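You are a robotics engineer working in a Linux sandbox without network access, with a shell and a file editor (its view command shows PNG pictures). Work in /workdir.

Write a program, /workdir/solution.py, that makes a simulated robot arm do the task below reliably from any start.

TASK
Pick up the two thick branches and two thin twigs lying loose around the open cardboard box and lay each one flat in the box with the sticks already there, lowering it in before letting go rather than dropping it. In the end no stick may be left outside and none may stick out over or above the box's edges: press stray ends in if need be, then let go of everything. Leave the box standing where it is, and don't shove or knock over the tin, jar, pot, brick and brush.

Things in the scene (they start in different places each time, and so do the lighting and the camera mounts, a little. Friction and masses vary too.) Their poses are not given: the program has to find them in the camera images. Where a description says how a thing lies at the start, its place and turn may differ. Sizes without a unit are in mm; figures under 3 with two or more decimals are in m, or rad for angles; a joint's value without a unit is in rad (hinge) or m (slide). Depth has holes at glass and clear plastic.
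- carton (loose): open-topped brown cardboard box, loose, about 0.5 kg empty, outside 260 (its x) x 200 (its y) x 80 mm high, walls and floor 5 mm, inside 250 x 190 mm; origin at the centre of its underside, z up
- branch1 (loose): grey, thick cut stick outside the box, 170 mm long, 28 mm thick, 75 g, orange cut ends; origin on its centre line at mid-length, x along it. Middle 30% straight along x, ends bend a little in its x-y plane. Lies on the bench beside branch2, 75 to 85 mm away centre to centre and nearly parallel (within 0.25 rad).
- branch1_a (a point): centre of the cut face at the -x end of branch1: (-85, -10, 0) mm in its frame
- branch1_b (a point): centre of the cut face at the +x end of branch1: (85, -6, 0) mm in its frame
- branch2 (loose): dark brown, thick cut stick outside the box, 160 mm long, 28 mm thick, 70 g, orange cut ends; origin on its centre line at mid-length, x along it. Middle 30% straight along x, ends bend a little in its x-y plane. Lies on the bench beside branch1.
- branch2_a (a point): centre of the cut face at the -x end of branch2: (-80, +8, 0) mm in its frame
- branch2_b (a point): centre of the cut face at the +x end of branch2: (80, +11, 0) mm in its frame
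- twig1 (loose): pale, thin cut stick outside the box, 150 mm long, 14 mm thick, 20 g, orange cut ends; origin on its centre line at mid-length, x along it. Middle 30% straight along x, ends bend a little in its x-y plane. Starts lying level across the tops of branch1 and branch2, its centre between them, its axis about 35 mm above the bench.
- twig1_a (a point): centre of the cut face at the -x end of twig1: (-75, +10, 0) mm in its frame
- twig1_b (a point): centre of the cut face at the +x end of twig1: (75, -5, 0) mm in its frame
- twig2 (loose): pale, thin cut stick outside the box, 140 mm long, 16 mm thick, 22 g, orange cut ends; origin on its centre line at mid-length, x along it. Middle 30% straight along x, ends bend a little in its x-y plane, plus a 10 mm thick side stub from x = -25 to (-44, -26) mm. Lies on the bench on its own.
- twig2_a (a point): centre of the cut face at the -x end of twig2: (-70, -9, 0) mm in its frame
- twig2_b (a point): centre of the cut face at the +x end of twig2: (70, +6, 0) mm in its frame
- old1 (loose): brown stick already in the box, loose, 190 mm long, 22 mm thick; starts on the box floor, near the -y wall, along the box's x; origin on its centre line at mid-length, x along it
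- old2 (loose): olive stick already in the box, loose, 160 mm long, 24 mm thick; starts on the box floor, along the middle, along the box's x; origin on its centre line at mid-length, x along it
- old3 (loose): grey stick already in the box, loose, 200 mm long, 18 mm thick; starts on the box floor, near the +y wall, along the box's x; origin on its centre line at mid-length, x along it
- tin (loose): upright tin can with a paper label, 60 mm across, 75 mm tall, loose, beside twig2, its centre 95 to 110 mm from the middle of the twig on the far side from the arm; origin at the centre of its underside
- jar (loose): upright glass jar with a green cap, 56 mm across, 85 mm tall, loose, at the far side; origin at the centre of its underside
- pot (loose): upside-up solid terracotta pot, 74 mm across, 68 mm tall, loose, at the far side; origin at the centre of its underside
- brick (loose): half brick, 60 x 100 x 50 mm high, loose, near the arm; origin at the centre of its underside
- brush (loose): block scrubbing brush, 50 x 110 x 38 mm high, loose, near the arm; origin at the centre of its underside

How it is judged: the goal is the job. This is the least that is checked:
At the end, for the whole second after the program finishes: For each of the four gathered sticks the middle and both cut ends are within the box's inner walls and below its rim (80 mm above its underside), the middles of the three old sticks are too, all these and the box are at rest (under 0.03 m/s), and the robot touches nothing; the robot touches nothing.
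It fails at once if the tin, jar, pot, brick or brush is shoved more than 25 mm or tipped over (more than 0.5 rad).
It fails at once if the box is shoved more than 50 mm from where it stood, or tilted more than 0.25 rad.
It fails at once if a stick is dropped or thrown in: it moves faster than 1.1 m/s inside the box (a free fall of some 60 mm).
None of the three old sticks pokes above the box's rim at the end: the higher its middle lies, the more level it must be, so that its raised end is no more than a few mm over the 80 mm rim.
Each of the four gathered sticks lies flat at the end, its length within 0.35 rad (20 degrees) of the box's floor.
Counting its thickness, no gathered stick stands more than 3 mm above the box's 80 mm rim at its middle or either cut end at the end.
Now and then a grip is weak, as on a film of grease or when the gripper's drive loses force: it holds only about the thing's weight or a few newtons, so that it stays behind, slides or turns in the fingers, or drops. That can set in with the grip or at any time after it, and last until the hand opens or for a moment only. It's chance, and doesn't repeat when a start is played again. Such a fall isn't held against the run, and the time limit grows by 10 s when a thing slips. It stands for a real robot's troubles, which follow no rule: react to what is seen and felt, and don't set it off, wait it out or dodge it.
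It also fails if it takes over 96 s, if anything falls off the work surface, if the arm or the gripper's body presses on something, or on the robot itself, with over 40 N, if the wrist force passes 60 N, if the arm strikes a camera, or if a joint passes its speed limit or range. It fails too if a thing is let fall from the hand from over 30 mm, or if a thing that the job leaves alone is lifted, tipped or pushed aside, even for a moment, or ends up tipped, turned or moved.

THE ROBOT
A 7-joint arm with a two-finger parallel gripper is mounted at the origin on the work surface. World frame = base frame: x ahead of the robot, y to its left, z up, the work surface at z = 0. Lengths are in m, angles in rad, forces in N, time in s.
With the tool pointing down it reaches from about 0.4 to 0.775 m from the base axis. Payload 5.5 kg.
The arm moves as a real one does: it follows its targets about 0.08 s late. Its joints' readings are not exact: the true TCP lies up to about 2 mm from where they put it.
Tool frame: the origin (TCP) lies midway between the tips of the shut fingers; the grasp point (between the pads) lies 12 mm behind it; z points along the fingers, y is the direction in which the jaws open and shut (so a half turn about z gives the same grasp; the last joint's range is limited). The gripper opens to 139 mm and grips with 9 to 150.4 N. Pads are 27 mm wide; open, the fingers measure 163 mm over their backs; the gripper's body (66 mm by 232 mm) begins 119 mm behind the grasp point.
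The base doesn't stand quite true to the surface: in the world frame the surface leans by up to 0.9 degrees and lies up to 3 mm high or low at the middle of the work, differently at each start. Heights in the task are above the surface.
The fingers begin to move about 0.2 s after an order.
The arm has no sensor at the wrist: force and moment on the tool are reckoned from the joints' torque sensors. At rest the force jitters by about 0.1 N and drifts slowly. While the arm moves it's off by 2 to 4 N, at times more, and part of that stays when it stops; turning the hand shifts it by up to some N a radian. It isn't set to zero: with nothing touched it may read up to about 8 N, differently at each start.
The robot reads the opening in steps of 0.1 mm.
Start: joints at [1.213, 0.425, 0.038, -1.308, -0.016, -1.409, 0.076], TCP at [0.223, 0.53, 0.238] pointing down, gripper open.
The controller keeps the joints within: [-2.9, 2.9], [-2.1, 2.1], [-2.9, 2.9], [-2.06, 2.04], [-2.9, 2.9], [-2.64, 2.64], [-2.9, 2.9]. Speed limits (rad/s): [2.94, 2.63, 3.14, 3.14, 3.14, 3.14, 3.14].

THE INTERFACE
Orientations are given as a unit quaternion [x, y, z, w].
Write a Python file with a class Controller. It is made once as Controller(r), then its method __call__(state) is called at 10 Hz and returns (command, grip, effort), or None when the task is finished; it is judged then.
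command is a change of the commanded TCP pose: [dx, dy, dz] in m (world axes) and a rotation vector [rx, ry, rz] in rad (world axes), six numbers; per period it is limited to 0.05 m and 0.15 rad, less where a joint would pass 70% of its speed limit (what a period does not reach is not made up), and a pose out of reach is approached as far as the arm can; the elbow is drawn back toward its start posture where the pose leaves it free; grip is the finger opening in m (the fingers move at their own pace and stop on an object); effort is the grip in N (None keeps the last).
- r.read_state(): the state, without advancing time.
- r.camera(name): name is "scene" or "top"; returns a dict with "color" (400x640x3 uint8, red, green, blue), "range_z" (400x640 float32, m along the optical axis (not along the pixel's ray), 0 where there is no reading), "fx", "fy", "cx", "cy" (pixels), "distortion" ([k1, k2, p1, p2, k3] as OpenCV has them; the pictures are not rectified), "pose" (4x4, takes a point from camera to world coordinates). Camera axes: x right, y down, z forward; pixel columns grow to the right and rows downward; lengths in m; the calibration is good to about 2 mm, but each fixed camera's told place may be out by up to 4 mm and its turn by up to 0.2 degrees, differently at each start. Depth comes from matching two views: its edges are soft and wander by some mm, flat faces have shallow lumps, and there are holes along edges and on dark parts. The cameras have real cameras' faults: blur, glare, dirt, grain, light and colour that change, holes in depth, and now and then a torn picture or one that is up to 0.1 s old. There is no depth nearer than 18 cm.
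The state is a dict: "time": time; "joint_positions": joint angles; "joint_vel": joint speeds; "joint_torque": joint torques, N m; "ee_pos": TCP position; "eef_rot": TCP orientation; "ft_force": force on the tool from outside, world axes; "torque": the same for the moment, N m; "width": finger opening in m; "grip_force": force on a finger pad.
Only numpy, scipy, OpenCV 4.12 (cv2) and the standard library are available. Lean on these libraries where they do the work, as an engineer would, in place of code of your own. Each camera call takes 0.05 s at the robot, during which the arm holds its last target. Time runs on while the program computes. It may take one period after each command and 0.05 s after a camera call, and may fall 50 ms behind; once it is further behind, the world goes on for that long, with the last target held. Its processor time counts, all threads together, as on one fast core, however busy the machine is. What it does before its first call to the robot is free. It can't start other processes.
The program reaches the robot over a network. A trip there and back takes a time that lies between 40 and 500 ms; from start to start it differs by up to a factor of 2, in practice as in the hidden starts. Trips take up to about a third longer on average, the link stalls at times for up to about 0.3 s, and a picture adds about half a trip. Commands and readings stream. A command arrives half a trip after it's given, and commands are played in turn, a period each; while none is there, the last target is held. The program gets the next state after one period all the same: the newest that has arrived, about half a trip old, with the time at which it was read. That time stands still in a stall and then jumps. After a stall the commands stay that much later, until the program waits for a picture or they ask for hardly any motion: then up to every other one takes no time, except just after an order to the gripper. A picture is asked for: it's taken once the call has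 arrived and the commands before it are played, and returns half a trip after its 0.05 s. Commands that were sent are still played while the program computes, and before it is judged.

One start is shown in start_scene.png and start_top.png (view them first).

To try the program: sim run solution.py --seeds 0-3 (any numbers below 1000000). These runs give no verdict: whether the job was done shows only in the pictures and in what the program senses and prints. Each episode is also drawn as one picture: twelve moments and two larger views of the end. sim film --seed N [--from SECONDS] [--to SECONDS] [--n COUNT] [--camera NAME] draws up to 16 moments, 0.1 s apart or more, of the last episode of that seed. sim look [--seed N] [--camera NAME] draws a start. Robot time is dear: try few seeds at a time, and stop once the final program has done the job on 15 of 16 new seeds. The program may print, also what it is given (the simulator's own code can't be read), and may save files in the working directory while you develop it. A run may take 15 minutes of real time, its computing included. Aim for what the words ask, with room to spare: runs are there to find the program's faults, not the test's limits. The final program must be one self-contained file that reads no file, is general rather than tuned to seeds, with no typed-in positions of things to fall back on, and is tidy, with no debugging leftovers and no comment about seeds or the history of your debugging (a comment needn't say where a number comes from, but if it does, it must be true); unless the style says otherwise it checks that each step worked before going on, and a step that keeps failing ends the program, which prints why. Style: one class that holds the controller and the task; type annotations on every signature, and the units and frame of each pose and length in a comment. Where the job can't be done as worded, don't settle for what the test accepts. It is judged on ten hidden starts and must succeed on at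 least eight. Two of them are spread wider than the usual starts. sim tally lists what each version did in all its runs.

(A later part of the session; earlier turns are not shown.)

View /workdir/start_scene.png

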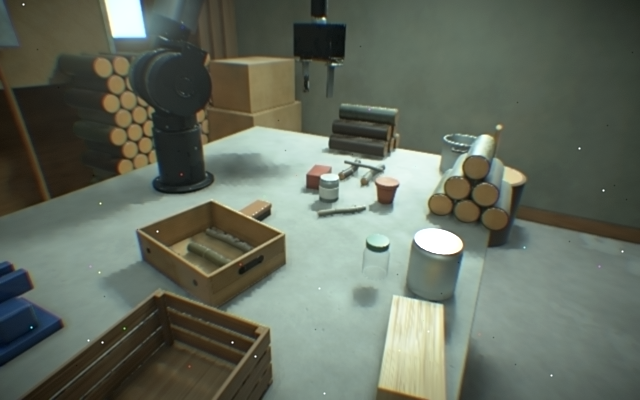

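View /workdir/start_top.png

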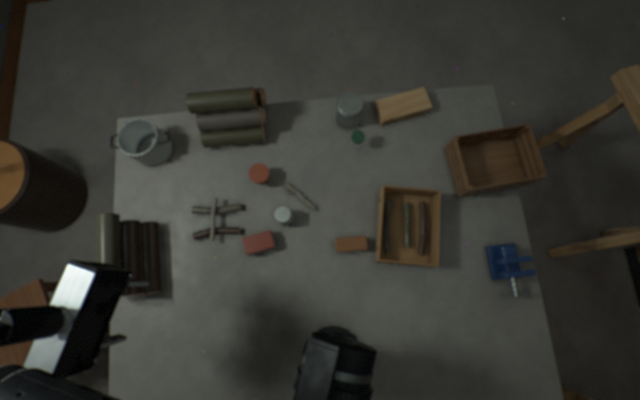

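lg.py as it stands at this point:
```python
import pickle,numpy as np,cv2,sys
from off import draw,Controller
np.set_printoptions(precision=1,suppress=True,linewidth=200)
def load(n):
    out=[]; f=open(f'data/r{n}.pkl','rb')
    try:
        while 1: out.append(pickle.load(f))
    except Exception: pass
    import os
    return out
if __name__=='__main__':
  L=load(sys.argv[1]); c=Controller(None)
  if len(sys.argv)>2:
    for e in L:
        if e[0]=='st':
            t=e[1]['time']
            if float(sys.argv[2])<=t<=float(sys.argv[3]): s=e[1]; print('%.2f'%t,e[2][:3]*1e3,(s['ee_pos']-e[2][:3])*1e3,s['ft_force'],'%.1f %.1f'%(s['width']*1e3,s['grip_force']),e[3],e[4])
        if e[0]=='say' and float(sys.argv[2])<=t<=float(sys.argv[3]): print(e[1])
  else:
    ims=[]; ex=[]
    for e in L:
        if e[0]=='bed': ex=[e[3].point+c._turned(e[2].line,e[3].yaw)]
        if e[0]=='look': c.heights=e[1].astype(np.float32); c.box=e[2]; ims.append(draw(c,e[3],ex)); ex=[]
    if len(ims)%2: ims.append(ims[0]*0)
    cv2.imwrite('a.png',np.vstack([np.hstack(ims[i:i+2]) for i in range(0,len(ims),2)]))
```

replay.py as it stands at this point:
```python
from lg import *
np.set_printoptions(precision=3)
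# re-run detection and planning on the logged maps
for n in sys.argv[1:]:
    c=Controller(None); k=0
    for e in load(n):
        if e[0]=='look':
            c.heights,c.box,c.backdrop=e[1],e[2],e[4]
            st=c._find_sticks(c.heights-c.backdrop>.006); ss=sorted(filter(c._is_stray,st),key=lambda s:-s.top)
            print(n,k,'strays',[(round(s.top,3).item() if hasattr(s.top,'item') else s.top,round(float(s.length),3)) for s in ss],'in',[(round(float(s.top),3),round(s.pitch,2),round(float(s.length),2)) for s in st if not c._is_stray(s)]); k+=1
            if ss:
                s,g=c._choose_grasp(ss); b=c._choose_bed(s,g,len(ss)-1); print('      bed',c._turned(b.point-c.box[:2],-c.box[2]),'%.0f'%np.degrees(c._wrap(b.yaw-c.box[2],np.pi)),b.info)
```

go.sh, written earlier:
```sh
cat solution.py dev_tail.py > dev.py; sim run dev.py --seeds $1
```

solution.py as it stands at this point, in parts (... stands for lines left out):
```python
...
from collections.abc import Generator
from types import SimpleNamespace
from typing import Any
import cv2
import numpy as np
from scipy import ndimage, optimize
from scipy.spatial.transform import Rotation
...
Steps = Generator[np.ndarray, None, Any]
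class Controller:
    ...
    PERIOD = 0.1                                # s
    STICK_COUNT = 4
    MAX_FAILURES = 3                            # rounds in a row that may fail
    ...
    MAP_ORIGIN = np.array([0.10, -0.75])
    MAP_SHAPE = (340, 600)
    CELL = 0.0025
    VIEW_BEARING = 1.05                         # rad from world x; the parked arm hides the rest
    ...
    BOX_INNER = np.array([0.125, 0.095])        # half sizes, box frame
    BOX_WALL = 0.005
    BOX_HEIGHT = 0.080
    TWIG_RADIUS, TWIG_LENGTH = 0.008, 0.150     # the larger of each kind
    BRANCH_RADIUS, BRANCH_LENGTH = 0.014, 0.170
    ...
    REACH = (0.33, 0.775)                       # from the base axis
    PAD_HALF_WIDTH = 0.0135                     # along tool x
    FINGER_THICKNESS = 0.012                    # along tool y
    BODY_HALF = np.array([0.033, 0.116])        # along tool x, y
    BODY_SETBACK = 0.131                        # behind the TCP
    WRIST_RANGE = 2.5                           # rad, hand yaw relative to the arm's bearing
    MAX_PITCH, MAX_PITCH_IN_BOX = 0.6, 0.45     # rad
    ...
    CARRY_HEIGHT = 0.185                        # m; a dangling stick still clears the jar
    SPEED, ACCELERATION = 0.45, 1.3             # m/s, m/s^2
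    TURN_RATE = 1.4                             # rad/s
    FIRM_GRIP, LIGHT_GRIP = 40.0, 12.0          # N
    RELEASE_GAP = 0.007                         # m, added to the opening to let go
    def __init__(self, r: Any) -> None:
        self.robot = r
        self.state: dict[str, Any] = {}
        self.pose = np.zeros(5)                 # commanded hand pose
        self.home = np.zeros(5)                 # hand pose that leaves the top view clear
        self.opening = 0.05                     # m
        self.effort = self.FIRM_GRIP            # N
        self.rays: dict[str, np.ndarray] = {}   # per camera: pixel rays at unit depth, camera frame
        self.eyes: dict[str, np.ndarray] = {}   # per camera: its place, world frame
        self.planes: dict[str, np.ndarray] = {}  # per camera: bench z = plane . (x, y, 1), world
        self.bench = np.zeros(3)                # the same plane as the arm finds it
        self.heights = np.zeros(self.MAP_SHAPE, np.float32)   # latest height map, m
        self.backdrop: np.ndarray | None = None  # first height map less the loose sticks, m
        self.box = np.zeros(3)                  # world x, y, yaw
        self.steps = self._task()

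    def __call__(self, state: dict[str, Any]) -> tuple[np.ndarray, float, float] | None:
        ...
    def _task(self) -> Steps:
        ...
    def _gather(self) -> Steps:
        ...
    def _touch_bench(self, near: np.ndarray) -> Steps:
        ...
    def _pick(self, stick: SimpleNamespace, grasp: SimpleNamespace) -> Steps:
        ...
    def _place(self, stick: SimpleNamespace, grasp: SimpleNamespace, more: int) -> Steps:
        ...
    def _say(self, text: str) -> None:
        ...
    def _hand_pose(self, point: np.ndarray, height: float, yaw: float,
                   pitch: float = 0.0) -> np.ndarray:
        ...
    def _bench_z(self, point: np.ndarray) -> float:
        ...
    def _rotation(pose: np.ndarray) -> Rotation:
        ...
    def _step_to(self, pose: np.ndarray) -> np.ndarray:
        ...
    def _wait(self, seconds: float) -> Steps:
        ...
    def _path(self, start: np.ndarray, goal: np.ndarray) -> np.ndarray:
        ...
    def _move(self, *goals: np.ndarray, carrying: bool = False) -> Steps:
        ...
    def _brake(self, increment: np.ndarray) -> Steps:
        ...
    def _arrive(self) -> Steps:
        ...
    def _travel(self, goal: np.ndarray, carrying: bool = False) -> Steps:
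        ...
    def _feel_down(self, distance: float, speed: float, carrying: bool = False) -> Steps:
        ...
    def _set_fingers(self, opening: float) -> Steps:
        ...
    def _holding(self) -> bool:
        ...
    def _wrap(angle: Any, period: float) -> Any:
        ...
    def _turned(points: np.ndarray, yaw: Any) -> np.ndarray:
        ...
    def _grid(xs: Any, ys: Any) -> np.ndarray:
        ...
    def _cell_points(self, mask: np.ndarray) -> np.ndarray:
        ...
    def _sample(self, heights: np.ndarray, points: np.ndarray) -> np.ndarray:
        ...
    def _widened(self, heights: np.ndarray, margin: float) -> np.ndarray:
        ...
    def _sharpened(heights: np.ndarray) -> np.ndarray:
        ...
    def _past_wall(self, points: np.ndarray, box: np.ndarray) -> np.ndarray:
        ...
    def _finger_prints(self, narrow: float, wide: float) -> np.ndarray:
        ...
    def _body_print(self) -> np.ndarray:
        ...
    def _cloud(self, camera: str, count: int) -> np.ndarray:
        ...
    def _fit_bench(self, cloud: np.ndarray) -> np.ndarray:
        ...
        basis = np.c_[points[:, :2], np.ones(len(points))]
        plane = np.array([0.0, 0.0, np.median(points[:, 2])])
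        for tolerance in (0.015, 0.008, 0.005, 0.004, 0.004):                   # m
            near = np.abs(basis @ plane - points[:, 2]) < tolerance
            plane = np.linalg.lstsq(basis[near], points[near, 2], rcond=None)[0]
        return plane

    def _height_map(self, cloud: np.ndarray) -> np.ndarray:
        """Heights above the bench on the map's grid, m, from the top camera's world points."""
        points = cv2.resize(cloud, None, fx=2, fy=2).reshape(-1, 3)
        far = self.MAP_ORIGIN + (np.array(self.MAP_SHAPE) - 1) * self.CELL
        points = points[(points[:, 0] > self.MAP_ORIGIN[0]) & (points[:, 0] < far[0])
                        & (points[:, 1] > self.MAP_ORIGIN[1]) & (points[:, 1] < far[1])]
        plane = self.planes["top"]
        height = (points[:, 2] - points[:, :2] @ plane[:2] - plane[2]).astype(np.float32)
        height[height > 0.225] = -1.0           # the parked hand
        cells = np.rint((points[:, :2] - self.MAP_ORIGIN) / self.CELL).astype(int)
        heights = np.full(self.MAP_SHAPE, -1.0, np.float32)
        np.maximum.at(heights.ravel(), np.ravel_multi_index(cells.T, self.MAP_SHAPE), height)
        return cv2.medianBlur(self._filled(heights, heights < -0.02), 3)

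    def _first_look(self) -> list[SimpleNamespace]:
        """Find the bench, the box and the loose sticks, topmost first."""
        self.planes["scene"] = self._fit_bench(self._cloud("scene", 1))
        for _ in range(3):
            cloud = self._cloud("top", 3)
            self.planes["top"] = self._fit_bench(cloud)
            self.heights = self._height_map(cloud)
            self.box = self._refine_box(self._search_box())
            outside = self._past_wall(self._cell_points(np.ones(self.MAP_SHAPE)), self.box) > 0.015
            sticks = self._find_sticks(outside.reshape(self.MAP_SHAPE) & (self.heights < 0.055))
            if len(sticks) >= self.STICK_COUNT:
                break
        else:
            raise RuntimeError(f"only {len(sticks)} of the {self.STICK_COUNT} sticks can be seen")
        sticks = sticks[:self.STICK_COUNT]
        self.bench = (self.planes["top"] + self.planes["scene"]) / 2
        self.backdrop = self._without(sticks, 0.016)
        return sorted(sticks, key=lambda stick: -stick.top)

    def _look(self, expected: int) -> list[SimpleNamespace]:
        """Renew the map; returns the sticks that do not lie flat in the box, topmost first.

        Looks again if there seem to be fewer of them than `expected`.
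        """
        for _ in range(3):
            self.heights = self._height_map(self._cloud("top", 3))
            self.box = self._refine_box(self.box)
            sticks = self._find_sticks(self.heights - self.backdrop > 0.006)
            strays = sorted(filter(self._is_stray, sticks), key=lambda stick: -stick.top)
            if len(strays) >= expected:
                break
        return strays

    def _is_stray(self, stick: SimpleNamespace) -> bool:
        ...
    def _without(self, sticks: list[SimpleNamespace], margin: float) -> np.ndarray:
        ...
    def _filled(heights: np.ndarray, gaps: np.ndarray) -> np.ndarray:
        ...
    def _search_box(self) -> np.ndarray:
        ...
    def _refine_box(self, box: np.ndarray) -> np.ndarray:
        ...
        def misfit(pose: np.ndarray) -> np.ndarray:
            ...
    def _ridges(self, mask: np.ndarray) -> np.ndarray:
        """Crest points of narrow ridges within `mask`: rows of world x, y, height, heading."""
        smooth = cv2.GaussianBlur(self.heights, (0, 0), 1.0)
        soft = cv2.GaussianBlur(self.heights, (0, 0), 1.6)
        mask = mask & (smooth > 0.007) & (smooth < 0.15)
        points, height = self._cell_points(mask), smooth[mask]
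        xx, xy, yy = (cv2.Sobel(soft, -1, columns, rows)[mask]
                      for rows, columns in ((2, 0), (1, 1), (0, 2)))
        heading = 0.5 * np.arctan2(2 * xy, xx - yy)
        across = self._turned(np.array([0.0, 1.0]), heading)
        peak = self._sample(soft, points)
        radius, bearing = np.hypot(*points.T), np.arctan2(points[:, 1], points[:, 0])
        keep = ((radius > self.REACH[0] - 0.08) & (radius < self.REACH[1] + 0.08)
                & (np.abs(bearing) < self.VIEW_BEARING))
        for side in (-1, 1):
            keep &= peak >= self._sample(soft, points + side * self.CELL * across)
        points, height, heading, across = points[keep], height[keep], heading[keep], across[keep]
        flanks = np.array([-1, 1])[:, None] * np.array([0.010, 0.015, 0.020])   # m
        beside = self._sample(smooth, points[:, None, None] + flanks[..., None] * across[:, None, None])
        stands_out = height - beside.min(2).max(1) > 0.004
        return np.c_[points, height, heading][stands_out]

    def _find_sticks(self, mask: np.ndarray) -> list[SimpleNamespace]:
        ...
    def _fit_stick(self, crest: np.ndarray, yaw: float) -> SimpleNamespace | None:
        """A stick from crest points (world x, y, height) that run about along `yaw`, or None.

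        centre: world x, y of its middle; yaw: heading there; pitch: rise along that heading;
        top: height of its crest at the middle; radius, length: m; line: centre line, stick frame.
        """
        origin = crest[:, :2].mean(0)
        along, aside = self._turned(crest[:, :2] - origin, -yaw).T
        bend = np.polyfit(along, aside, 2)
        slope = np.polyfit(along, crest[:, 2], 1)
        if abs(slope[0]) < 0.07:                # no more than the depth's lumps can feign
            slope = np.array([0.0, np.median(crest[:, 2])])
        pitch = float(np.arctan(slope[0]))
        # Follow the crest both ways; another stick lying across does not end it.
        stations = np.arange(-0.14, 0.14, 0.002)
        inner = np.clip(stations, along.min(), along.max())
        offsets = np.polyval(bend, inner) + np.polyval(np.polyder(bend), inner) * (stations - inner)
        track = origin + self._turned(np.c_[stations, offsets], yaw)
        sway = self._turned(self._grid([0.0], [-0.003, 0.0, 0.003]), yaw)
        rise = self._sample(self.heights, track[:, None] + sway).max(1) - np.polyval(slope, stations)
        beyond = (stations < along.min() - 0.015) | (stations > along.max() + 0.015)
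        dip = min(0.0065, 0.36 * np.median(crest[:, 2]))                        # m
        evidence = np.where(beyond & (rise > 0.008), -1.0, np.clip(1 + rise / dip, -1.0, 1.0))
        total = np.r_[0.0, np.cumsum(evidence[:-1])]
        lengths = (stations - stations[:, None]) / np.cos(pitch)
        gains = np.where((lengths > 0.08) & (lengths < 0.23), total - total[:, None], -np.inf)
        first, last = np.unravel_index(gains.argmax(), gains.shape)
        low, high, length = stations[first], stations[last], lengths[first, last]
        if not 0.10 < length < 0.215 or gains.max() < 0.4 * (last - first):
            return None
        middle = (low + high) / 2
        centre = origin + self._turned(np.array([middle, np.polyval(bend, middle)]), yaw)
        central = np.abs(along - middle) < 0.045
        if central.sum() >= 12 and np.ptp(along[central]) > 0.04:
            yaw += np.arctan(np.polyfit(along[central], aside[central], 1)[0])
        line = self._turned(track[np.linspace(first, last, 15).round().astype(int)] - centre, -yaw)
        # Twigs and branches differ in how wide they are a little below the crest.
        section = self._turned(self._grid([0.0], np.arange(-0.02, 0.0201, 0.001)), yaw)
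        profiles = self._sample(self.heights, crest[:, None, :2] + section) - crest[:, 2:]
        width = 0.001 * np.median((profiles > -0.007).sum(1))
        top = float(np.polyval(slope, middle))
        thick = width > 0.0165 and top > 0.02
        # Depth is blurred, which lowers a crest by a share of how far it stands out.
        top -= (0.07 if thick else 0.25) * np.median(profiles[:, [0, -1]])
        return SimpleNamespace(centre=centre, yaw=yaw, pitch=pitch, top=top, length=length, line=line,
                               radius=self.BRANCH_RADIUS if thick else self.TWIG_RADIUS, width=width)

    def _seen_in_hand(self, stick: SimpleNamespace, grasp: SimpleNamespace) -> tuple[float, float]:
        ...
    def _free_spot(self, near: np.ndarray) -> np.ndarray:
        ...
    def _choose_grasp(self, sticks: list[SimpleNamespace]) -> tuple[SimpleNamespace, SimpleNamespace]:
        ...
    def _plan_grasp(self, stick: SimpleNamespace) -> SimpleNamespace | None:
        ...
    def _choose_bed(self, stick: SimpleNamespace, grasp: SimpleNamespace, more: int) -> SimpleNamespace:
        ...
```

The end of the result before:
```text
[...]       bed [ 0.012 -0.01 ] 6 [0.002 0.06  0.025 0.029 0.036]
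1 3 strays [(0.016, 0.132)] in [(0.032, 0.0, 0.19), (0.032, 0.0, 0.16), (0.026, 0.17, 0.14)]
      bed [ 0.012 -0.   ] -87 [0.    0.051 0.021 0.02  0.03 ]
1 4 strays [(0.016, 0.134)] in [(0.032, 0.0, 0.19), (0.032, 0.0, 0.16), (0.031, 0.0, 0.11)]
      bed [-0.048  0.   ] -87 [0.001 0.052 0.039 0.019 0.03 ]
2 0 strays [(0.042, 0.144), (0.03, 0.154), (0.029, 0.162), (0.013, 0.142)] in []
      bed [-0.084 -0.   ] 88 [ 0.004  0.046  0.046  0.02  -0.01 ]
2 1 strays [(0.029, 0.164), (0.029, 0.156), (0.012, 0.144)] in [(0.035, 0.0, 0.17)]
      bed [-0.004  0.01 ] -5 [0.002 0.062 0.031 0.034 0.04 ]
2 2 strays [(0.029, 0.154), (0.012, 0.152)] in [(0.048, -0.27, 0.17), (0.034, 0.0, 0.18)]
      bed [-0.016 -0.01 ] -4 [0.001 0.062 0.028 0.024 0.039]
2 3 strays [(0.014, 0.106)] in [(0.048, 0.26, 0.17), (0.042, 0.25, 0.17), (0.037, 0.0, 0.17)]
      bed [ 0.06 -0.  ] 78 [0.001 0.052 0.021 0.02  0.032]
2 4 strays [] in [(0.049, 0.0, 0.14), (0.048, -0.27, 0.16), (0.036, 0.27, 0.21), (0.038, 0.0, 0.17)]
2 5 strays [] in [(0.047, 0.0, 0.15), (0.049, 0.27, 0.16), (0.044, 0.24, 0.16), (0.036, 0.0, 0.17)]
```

```bash
cd /workdir; sim tally | tail -3; cat > tw.py <<'E'
from lg import *
c=Controller(None); ims=[]
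Hs=[e[1] for e in load(2) if e[0]=='look'][:4]
def crop(H):
    i,j=np.rint((np.array([.548,-.035])-c.MAP_ORIGIN)/c.CELL).astype(int)
    return cv2.resize(cv2.applyColorMap(np.clip((H[i-40:i+40,j-45:j+45]+.005)/.022*255,0,255).astype(np.uint8),cv2.COLORMAP_TURBO),None,fx=4,fy=4,interpolation=0)
cv2.imwrite('a.png',np.hstack([crop(H) for H in Hs+[np.mean(Hs,0)]]))
E
python3 tw.py
```

View /workdir/a.png

```text
version 5, dev.py: 1 runs, on seeds 0; peak wrist force 41 N, highest fall 5 mm, largest shift of a thing to be left alone 0 mm
version 6, dev.py: 2 runs, on seeds 0-1; peak wrist force 25 N, highest fall 4 mm, largest shift of a thing to be left alone 0 mm
The program as it stands hasn't run.
```

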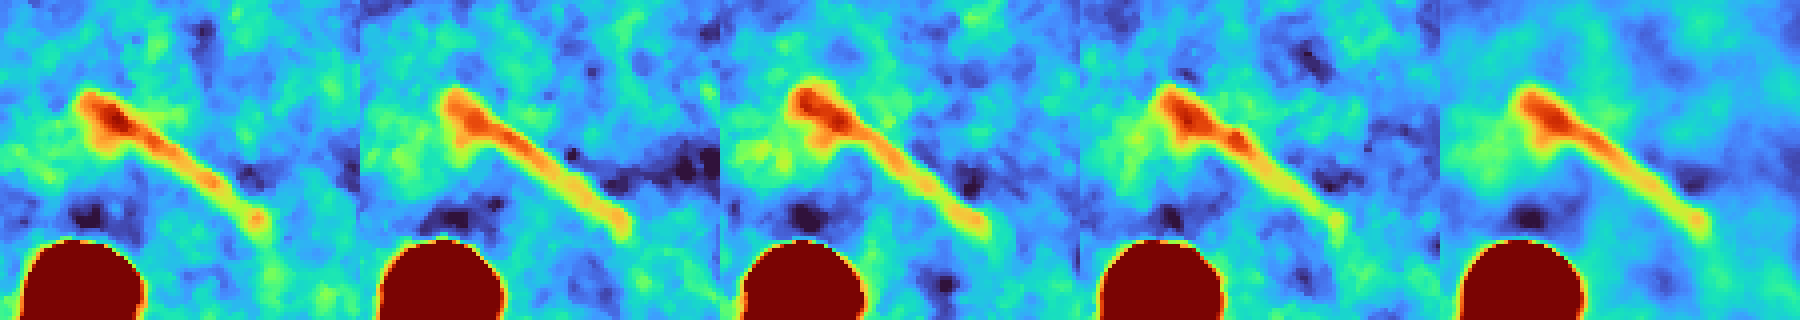

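```bash
cd /workdir; python3 - <<'E'
s=open('solution.py').read()
def rep(a,b):
    global s
    assert s.count(a)==1,a
    s=s.replace(a,b)
rep("""        dip = min(0.0065, 0.36 * np.median(crest[:, 2]))                        # m
""","""        dip = 0.0065                            # m below the crest at which the stick has ended
        if crest[:, 2].max() < 0.02:            # a twig on the bench: judge it against its flanks
            flanks = self._turned(self._grid([0.0], [-0.022, -0.016, 0.016, 0.022]), yaw)
            rise = (self._sample(self.heights, track[:, None] + sway).mean(1)
                    - self._sample(self.heights, track[:, None] + flanks).clip(max=0.005).mean(1))
            contrast = np.median(rise[stations == inner])
            rise, dip = rise - contrast, max(contrast / 2, 0.003)
""")
rep("""            self.heights = self._height_map(self._cloud("top", 3))
            self.box = self._refine_box(self.box)
""","""            self._renew_map(self._cloud("top", 3))
            self.box = self._refine_box(self.box)
""")
rep("            self.heights = self._height_map(cloud)\n","            self._renew_map(cloud)\n")
rep("self.heights - self.backdrop > 0.006","self.heights - self.backdrop > 0.005")
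rep("(smooth > 0.007) & (smooth < 0.15)","(smooth > 0.0065) & (smooth < 0.15)")
rep('''    def _height_map(self, cloud: np.ndarray) -> np.ndarray:
        """Heights above the bench on the map's grid, m, from the top camera's world points."""''','''    def _renew_map(self, cloud: np.ndarray) -> None:
        """Map the top camera's world points; where nothing has moved, average with the last map."""''')
rep('''        return cv2.medianBlur(self._filled(heights, heights < -0.02), 3)''','''        heights = cv2.medianBlur(self._filled(heights, heights < -0.02), 3)
        change = self._widened(np.abs(cv2.blur(heights - self.heights, (3, 3))), 0.015)
        self.heights = np.where(change < 0.006, (heights + self.heights) / 2, heights)''')
rep("np.zeros(self.MAP_SHAPE, np.float32)   # latest","np.full(self.MAP_SHAPE, -1.0, np.float32)   # latest")
open('solution.py','w').write(s)
E
sed -i 's/>.006)/>.005)/' replay.py; python3 replay.py 1 2 | grep strays | cut -c1-90;  python3 off.py | awk 'NR%5==0' | cut -c1-30; sh go.sh 2-5
```

```text
1 0 strays [(0.041, 0.146), (0.028, 0.172), (0.027, 0.166), (0.016, 0.14)] in []
1 1 strays [(0.028, 0.164), (0.028, 0.174), (0.016, 0.138)] in [(0.041, 0.0, 0.17)]
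1 2 strays [(0.03, 0.17), (0.016, 0.138)] in [(0.032, 0.0, 0.17), (0.033, 0.0, 0.11)]
1 3 strays [(0.016, 0.138)] in [(0.032, 0.0, 0.19), (0.032, 0.0, 0.16), (0.026, 0.17, 0.14
1 4 strays [(0.016, 0.142)] in [(0.032, 0.0, 0.19), (0.032, 0.0, 0.16), (0.031, 0.0, 0.11)
2 0 strays [(0.042, 0.148), (0.03, 0.154), (0.029, 0.162), (0.013, 0.142)] in []
2 1 strays [(0.029, 0.156), (0.029, 0.166), (0.012, 0.144)] in [(0.035, 0.0, 0.17)]
2 2 strays [(0.029, 0.154), (0.012, 0.152)] in [(0.048, -0.27, 0.17), (0.035, 0.0, 0.16)]
2 3 strays [(0.014, 0.142)] in [(0.048, 0.26, 0.17), (0.042, -0.25, 0.17), (0.037, 0.0, 0.
2 4 strays [] in [(0.049, 0.0, 0.14), (0.048, -0.27, 0.16), (0.035, -0.27, 0.21), (0.038, 
2 5 strays [] in [(0.047, 0.0, 0.15), (0.049, 0.27, 0.16), (0.043, -0.24, 0.16), (0.036, 0
   top 0.016 len 0.138 w 0.022
   top 0.013 len 0.150 w 0.021
   top 0.015 len 0.138 w 0.022
   top 0.015 len 0.152 w 0.021
   top 0.015 len 0.138 w 0.021
   top 0.016 len 0.146 w 0.024
   top 0.014 len 0.136 w 0.022
   top 0.016 len 0.146 w 0.022
seed 2: ran (59.72 s, 0.43 s of it while the program computed)
  peaks (forces smoothed over 0.04 s; joint_speed as a share of its limit): {'wrist_N': 15.25, 'joint_speed': 0.35}
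  printed:
    log 3
    [  5.5 s] bench touched +0.7 mm from where it was seen
    [  5.5 s] grasp r 0.008 top 0.041 len 0.144 pitch 0.00 shift 0.000 h 0.027 open 0.044
    [  9.4 s] bed w 0.0132 at [ 0.088 -0.   ] -90 deg h 0.027 low 0.025 [ 0.006  0.04   0.058  0.018 -0.015]
    [ 11.9 s] HELD 0.00 -0.011 162
    [ 14.5 s] lowered as far as the fingers have room
    [ 18.3 s] 3 stray stick(s) left
    [ 18.3 s] grasp r 0.014 top 0.028 len 0.160 pitch 0.00 shift 0.000 h 0.008 open 0.056
    [ 22.7 s] bed w 0.0274 at [ 0.008 -0.05 ] -2 deg h 0.036 low 0.032 [0.002 0.057 0.008 0.019 0.036]
    [ 25.2 s] HELD 0.00 -0.006 584
    [ 28.1 s] set down
    [ 32.0 s] 2 stray stick(s) left
    [ 32.0 s] grasp r 0.014 top 0.028 len 0.170 pitch 0.00 shift 0.000 h 0.008 open 0.056
    [ 36.2 s] bed w 0.0274 at [0.016 0.05 ] -2 deg h 0.033 low 0.032 [0.001 0.053 0.007 0.018 0.034]
    [ 38.7 s] HELD 0.00 -0.005 526
    [ 41.8 s] lowered as far as the fingers have room
    [ 45.4 s] 1 stray stick(s) left
    [ 45.4 s] grasp r 0.008 top 0.014 len 0.138 pitch 0.00 shift 0.000 h 0.003 open 0.044
    [ 50.1 s] bed w 0.0153 at [0.008 0.005] -49 deg h 0.038 low 0.038 [0.001 0.052 0.032 0.03  0.032]
    [ 52.0 s] HELD 0.00 0.005 113
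    [ 54.5 s] lowered as far as the fingers have room
    [ 58.0 s] 0 stray stick(s) left
    [ 58.0 s] done: no stick is seen outside the box, over its edges or steep in it
seed 3: ran (61.78 s, 0.5 s of it while the program computed)
  peaks (forces smoothed over 0.04 s; joint_speed as a share of its limit): {'wrist_N': 15.21, 'joint_speed': 0.43}
  printed:
    log 5
    [  5.9 s] bench touched +0.0 mm from where it was seen
    [  5.9 s] grasp r 0.008 top 0.039 len 0.150 pitch 0.00 shift 0.000 h 0.025 open 0.044
    [  9.4 s] bed w 0.0133 at [ 0.088 -0.   ] 87 deg h 0.025 low 0.025 [ 0.005  0.04   0.079  0.018 -0.014]
    [ 12.3 s] HELD 0.00 -0.006 223
    [ 14.9 s] lowered as far as the fingers have room
    [ 18.8 s] 3 stray stick(s) left
    [ 18.8 s] grasp r 0.014 top 0.027 len 0.170 pitch 0.00 shift 0.025 h 0.008 open 0.056
    [ 23.1 s] bed w 0.0277 at [-0.004 -0.045] 5 deg h 0.033 low 0.033 [0.002 0.057 0.031 0.019 0.036]
    [ 26.1 s] HELD 0.00 -0.002 925
    [ 29.0 s] lowered as far as the fingers have room
    [ 33.1 s] 2 stray stick(s) left
    [ 33.1 s] grasp r 0.014 top 0.027 len 0.162 pitch 0.00 shift 0.000 h 0.008 open 0.056
    [ 37.5 s] bed w 0.0274 at [-0.004  0.015] 5 deg h 0.036 low 0.032 [0.002 0.059 0.024 0.036 0.038]
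    [ 40.0 s] HELD 0.00 -0.003 601
    [ 42.9 s] set down
    [ 46.7 s] 1 stray stick(s) left
    [ 46.7 s] grasp r 0.008 top 0.016 len 0.148 pitch 0.00 shift 0.000 h 0.003 open 0.044
    [ 51.4 s] bed w 0.0153 at [0.024 0.005] -10 deg h 0.032 low 0.032 [0.    0.049 0.068 0.025 0.029]
    [ 53.4 s] HELD 0.00 -0.011 325
    [ 56.0 s] lowered as far as the fingers have room
    [ 60.0 s] 0 stray stick(s) left
    [ 60.0 s] done: no stick is seen outside the box, over its edges or steep in it
seed 4: ran (64.63 s, 0.5 s of it while the program computed)
  peaks (forces smoothed over 0.04 s; joint_speed as a share of its limit): {'wrist_N': 22.57, 'joint_speed': 0.36}
  printed:
    log 4
    [  7.1 s] bench touched -0.5 mm from where it was seen
    [  7.1 s] grasp r 0.008 top 0.041 len 0.146 pitch 0.00 shift 0.000 h 0.027 open 0.044
    [ 11.1 s] bed w 0.0133 at [ 0.088 -0.   ] -87 deg h 0.023 low 0.019 [ 0.004  0.041  0.04   0.018 -0.014]
    [ 16.6 s] set down
    [ 19.3 s] 3 stray stick(s) left
    [ 19.3 s] grasp r 0.014 top 0.029 len 0.162 pitch 0.00 shift 0.000 h 0.009 open 0.056
    [ 25.3 s] bed w 0.0274 at [-0.02  -0.025] 5 deg h 0.035 low 0.035 [0.002 0.059 0.016 0.019 0.038]
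    [ 28.0 s] HELD 0.00 -0.007 205
    [ 31.1 s] lowered as far as the fingers have room
    [ 34.1 s] 2 stray stick(s) left
    [ 34.1 s] grasp r 0.014 top 0.027 len 0.174 pitch 0.00 shift 0.000 h 0.008 open 0.056
    [ 40.5 s] bed w 0.0274 at [-0.02   0.045] 1 deg h 0.032 low 0.029 [0.003 0.053 0.043 0.019 0.037]
    [ 43.4 s] HELD 0.00 -0.010 170
    [ 46.8 s] lowered as far as the fingers have room
    [ 49.6 s] 1 stray stick(s) left
    [ 49.6 s] grasp r 0.008 top 0.014 len 0.142 pitch 0.00 shift 0.000 h 0.003 open 0.044
    [ 54.6 s] bed w 0.0153 at [-0.028 -0.   ] 77 deg h 0.036 low 0.036 [0.    0.052 0.023 0.02  0.03 ]
    [ 59.3 s] set down
    [ 62.7 s] 0 stray stick(s) left
    [ 62.7 s] done: no stick is seen outside the box, over its edges or steep in it
seed 5: ran (59.23 s, 0.62 s of it while the program computed)
  peaks (forces smoothed over 0.04 s; joint_speed as a share of its limit): {'wrist_N': 9.18, 'joint_speed': 0.36}
  printed:
    log 6
    [  5.4 s] bench touched +4.4 mm from where it was seen
    [  5.4 s] grasp r 0.008 top 0.039 len 0.144 pitch 0.00 shift 0.000 h 0.025 open 0.044
    [  9.1 s] bed w 0.0133 at [-0.088 -0.   ] -89 deg h 0.030 low 0.030 [ 0.01   0.043  0.109  0.018 -0.01 ]
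    [ 11.3 s] HELD 0.05 -0.010 43
    [ 13.8 s] lowered as far as the fingers have room
    [ 17.3 s] 3 stray stick(s) left
    [ 17.3 s] grasp r 0.014 top 0.028 len 0.168 pitch 0.00 shift 0.000 h 0.008 open 0.056
    [ 22.4 s] bed w 0.0275 at [0.016 0.045] 9 deg h 0.030 low 0.028 [0.003 0.051 0.023 0.022 0.033]
    [ 24.9 s] HELD 0.00 -0.001 241
    [ 28.0 s] lowered as far as the fingers have room
    [ 30.4 s] 3 stray stick(s) left
    [ 30.4 s] grasp r 0.014 top 0.028 len 0.156 pitch 0.00 shift 0.000 h 0.008 open 0.056
    [ 35.8 s] bed w 0.0277 at [ 0.   -0.04] 9 deg h 0.032 low 0.032 [0.003 0.059 0.127 0.027 0.036]
    [ 38.1 s] HELD 0.00 -0.001 174
    [ 41.1 s] lowered as far as the fingers have room
    [ 43.9 s] 1 stray stick(s) left
    [ 43.9 s] grasp r 0.008 top 0.015 len 0.148 pitch 0.00 shift 0.000 h 0.003 open 0.044
    [ 49.4 s] bed w 0.0153 at [ 0. -0.] -12 deg h 0.033 low 0.033 [0.001 0.047 0.043 0.05  0.03 ]
    [ 51.4 s] HELD -0.05 -0.016 71
    [ 51.4 s] the stick has turned +0.00 rad and slid -16 mm
    [ 51.4 s] bed w 0.0153 at [ 0.004 -0.   ] -12 deg h 0.033 low 0.033 [0.001 0.047 0.022 0.039 0.03 ]
    [ 54.0 s] lowered as far as the fingers have room
    [ 57.2 s] 1 stray stick(s) left
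    [ 57.2 s] giving up: there is no room for the fingers beside any stray stick
seed 2 drawn, picture: /workdir/pics/film_17_2.png
seed 3 drawn, picture: /workdir/pics/film_17_3.png
seed 4 drawn, picture: /workdir/pics/film_17_4.png
seed 5 drawn, picture: /workdir/pics/film_17_5.png
4 run
```

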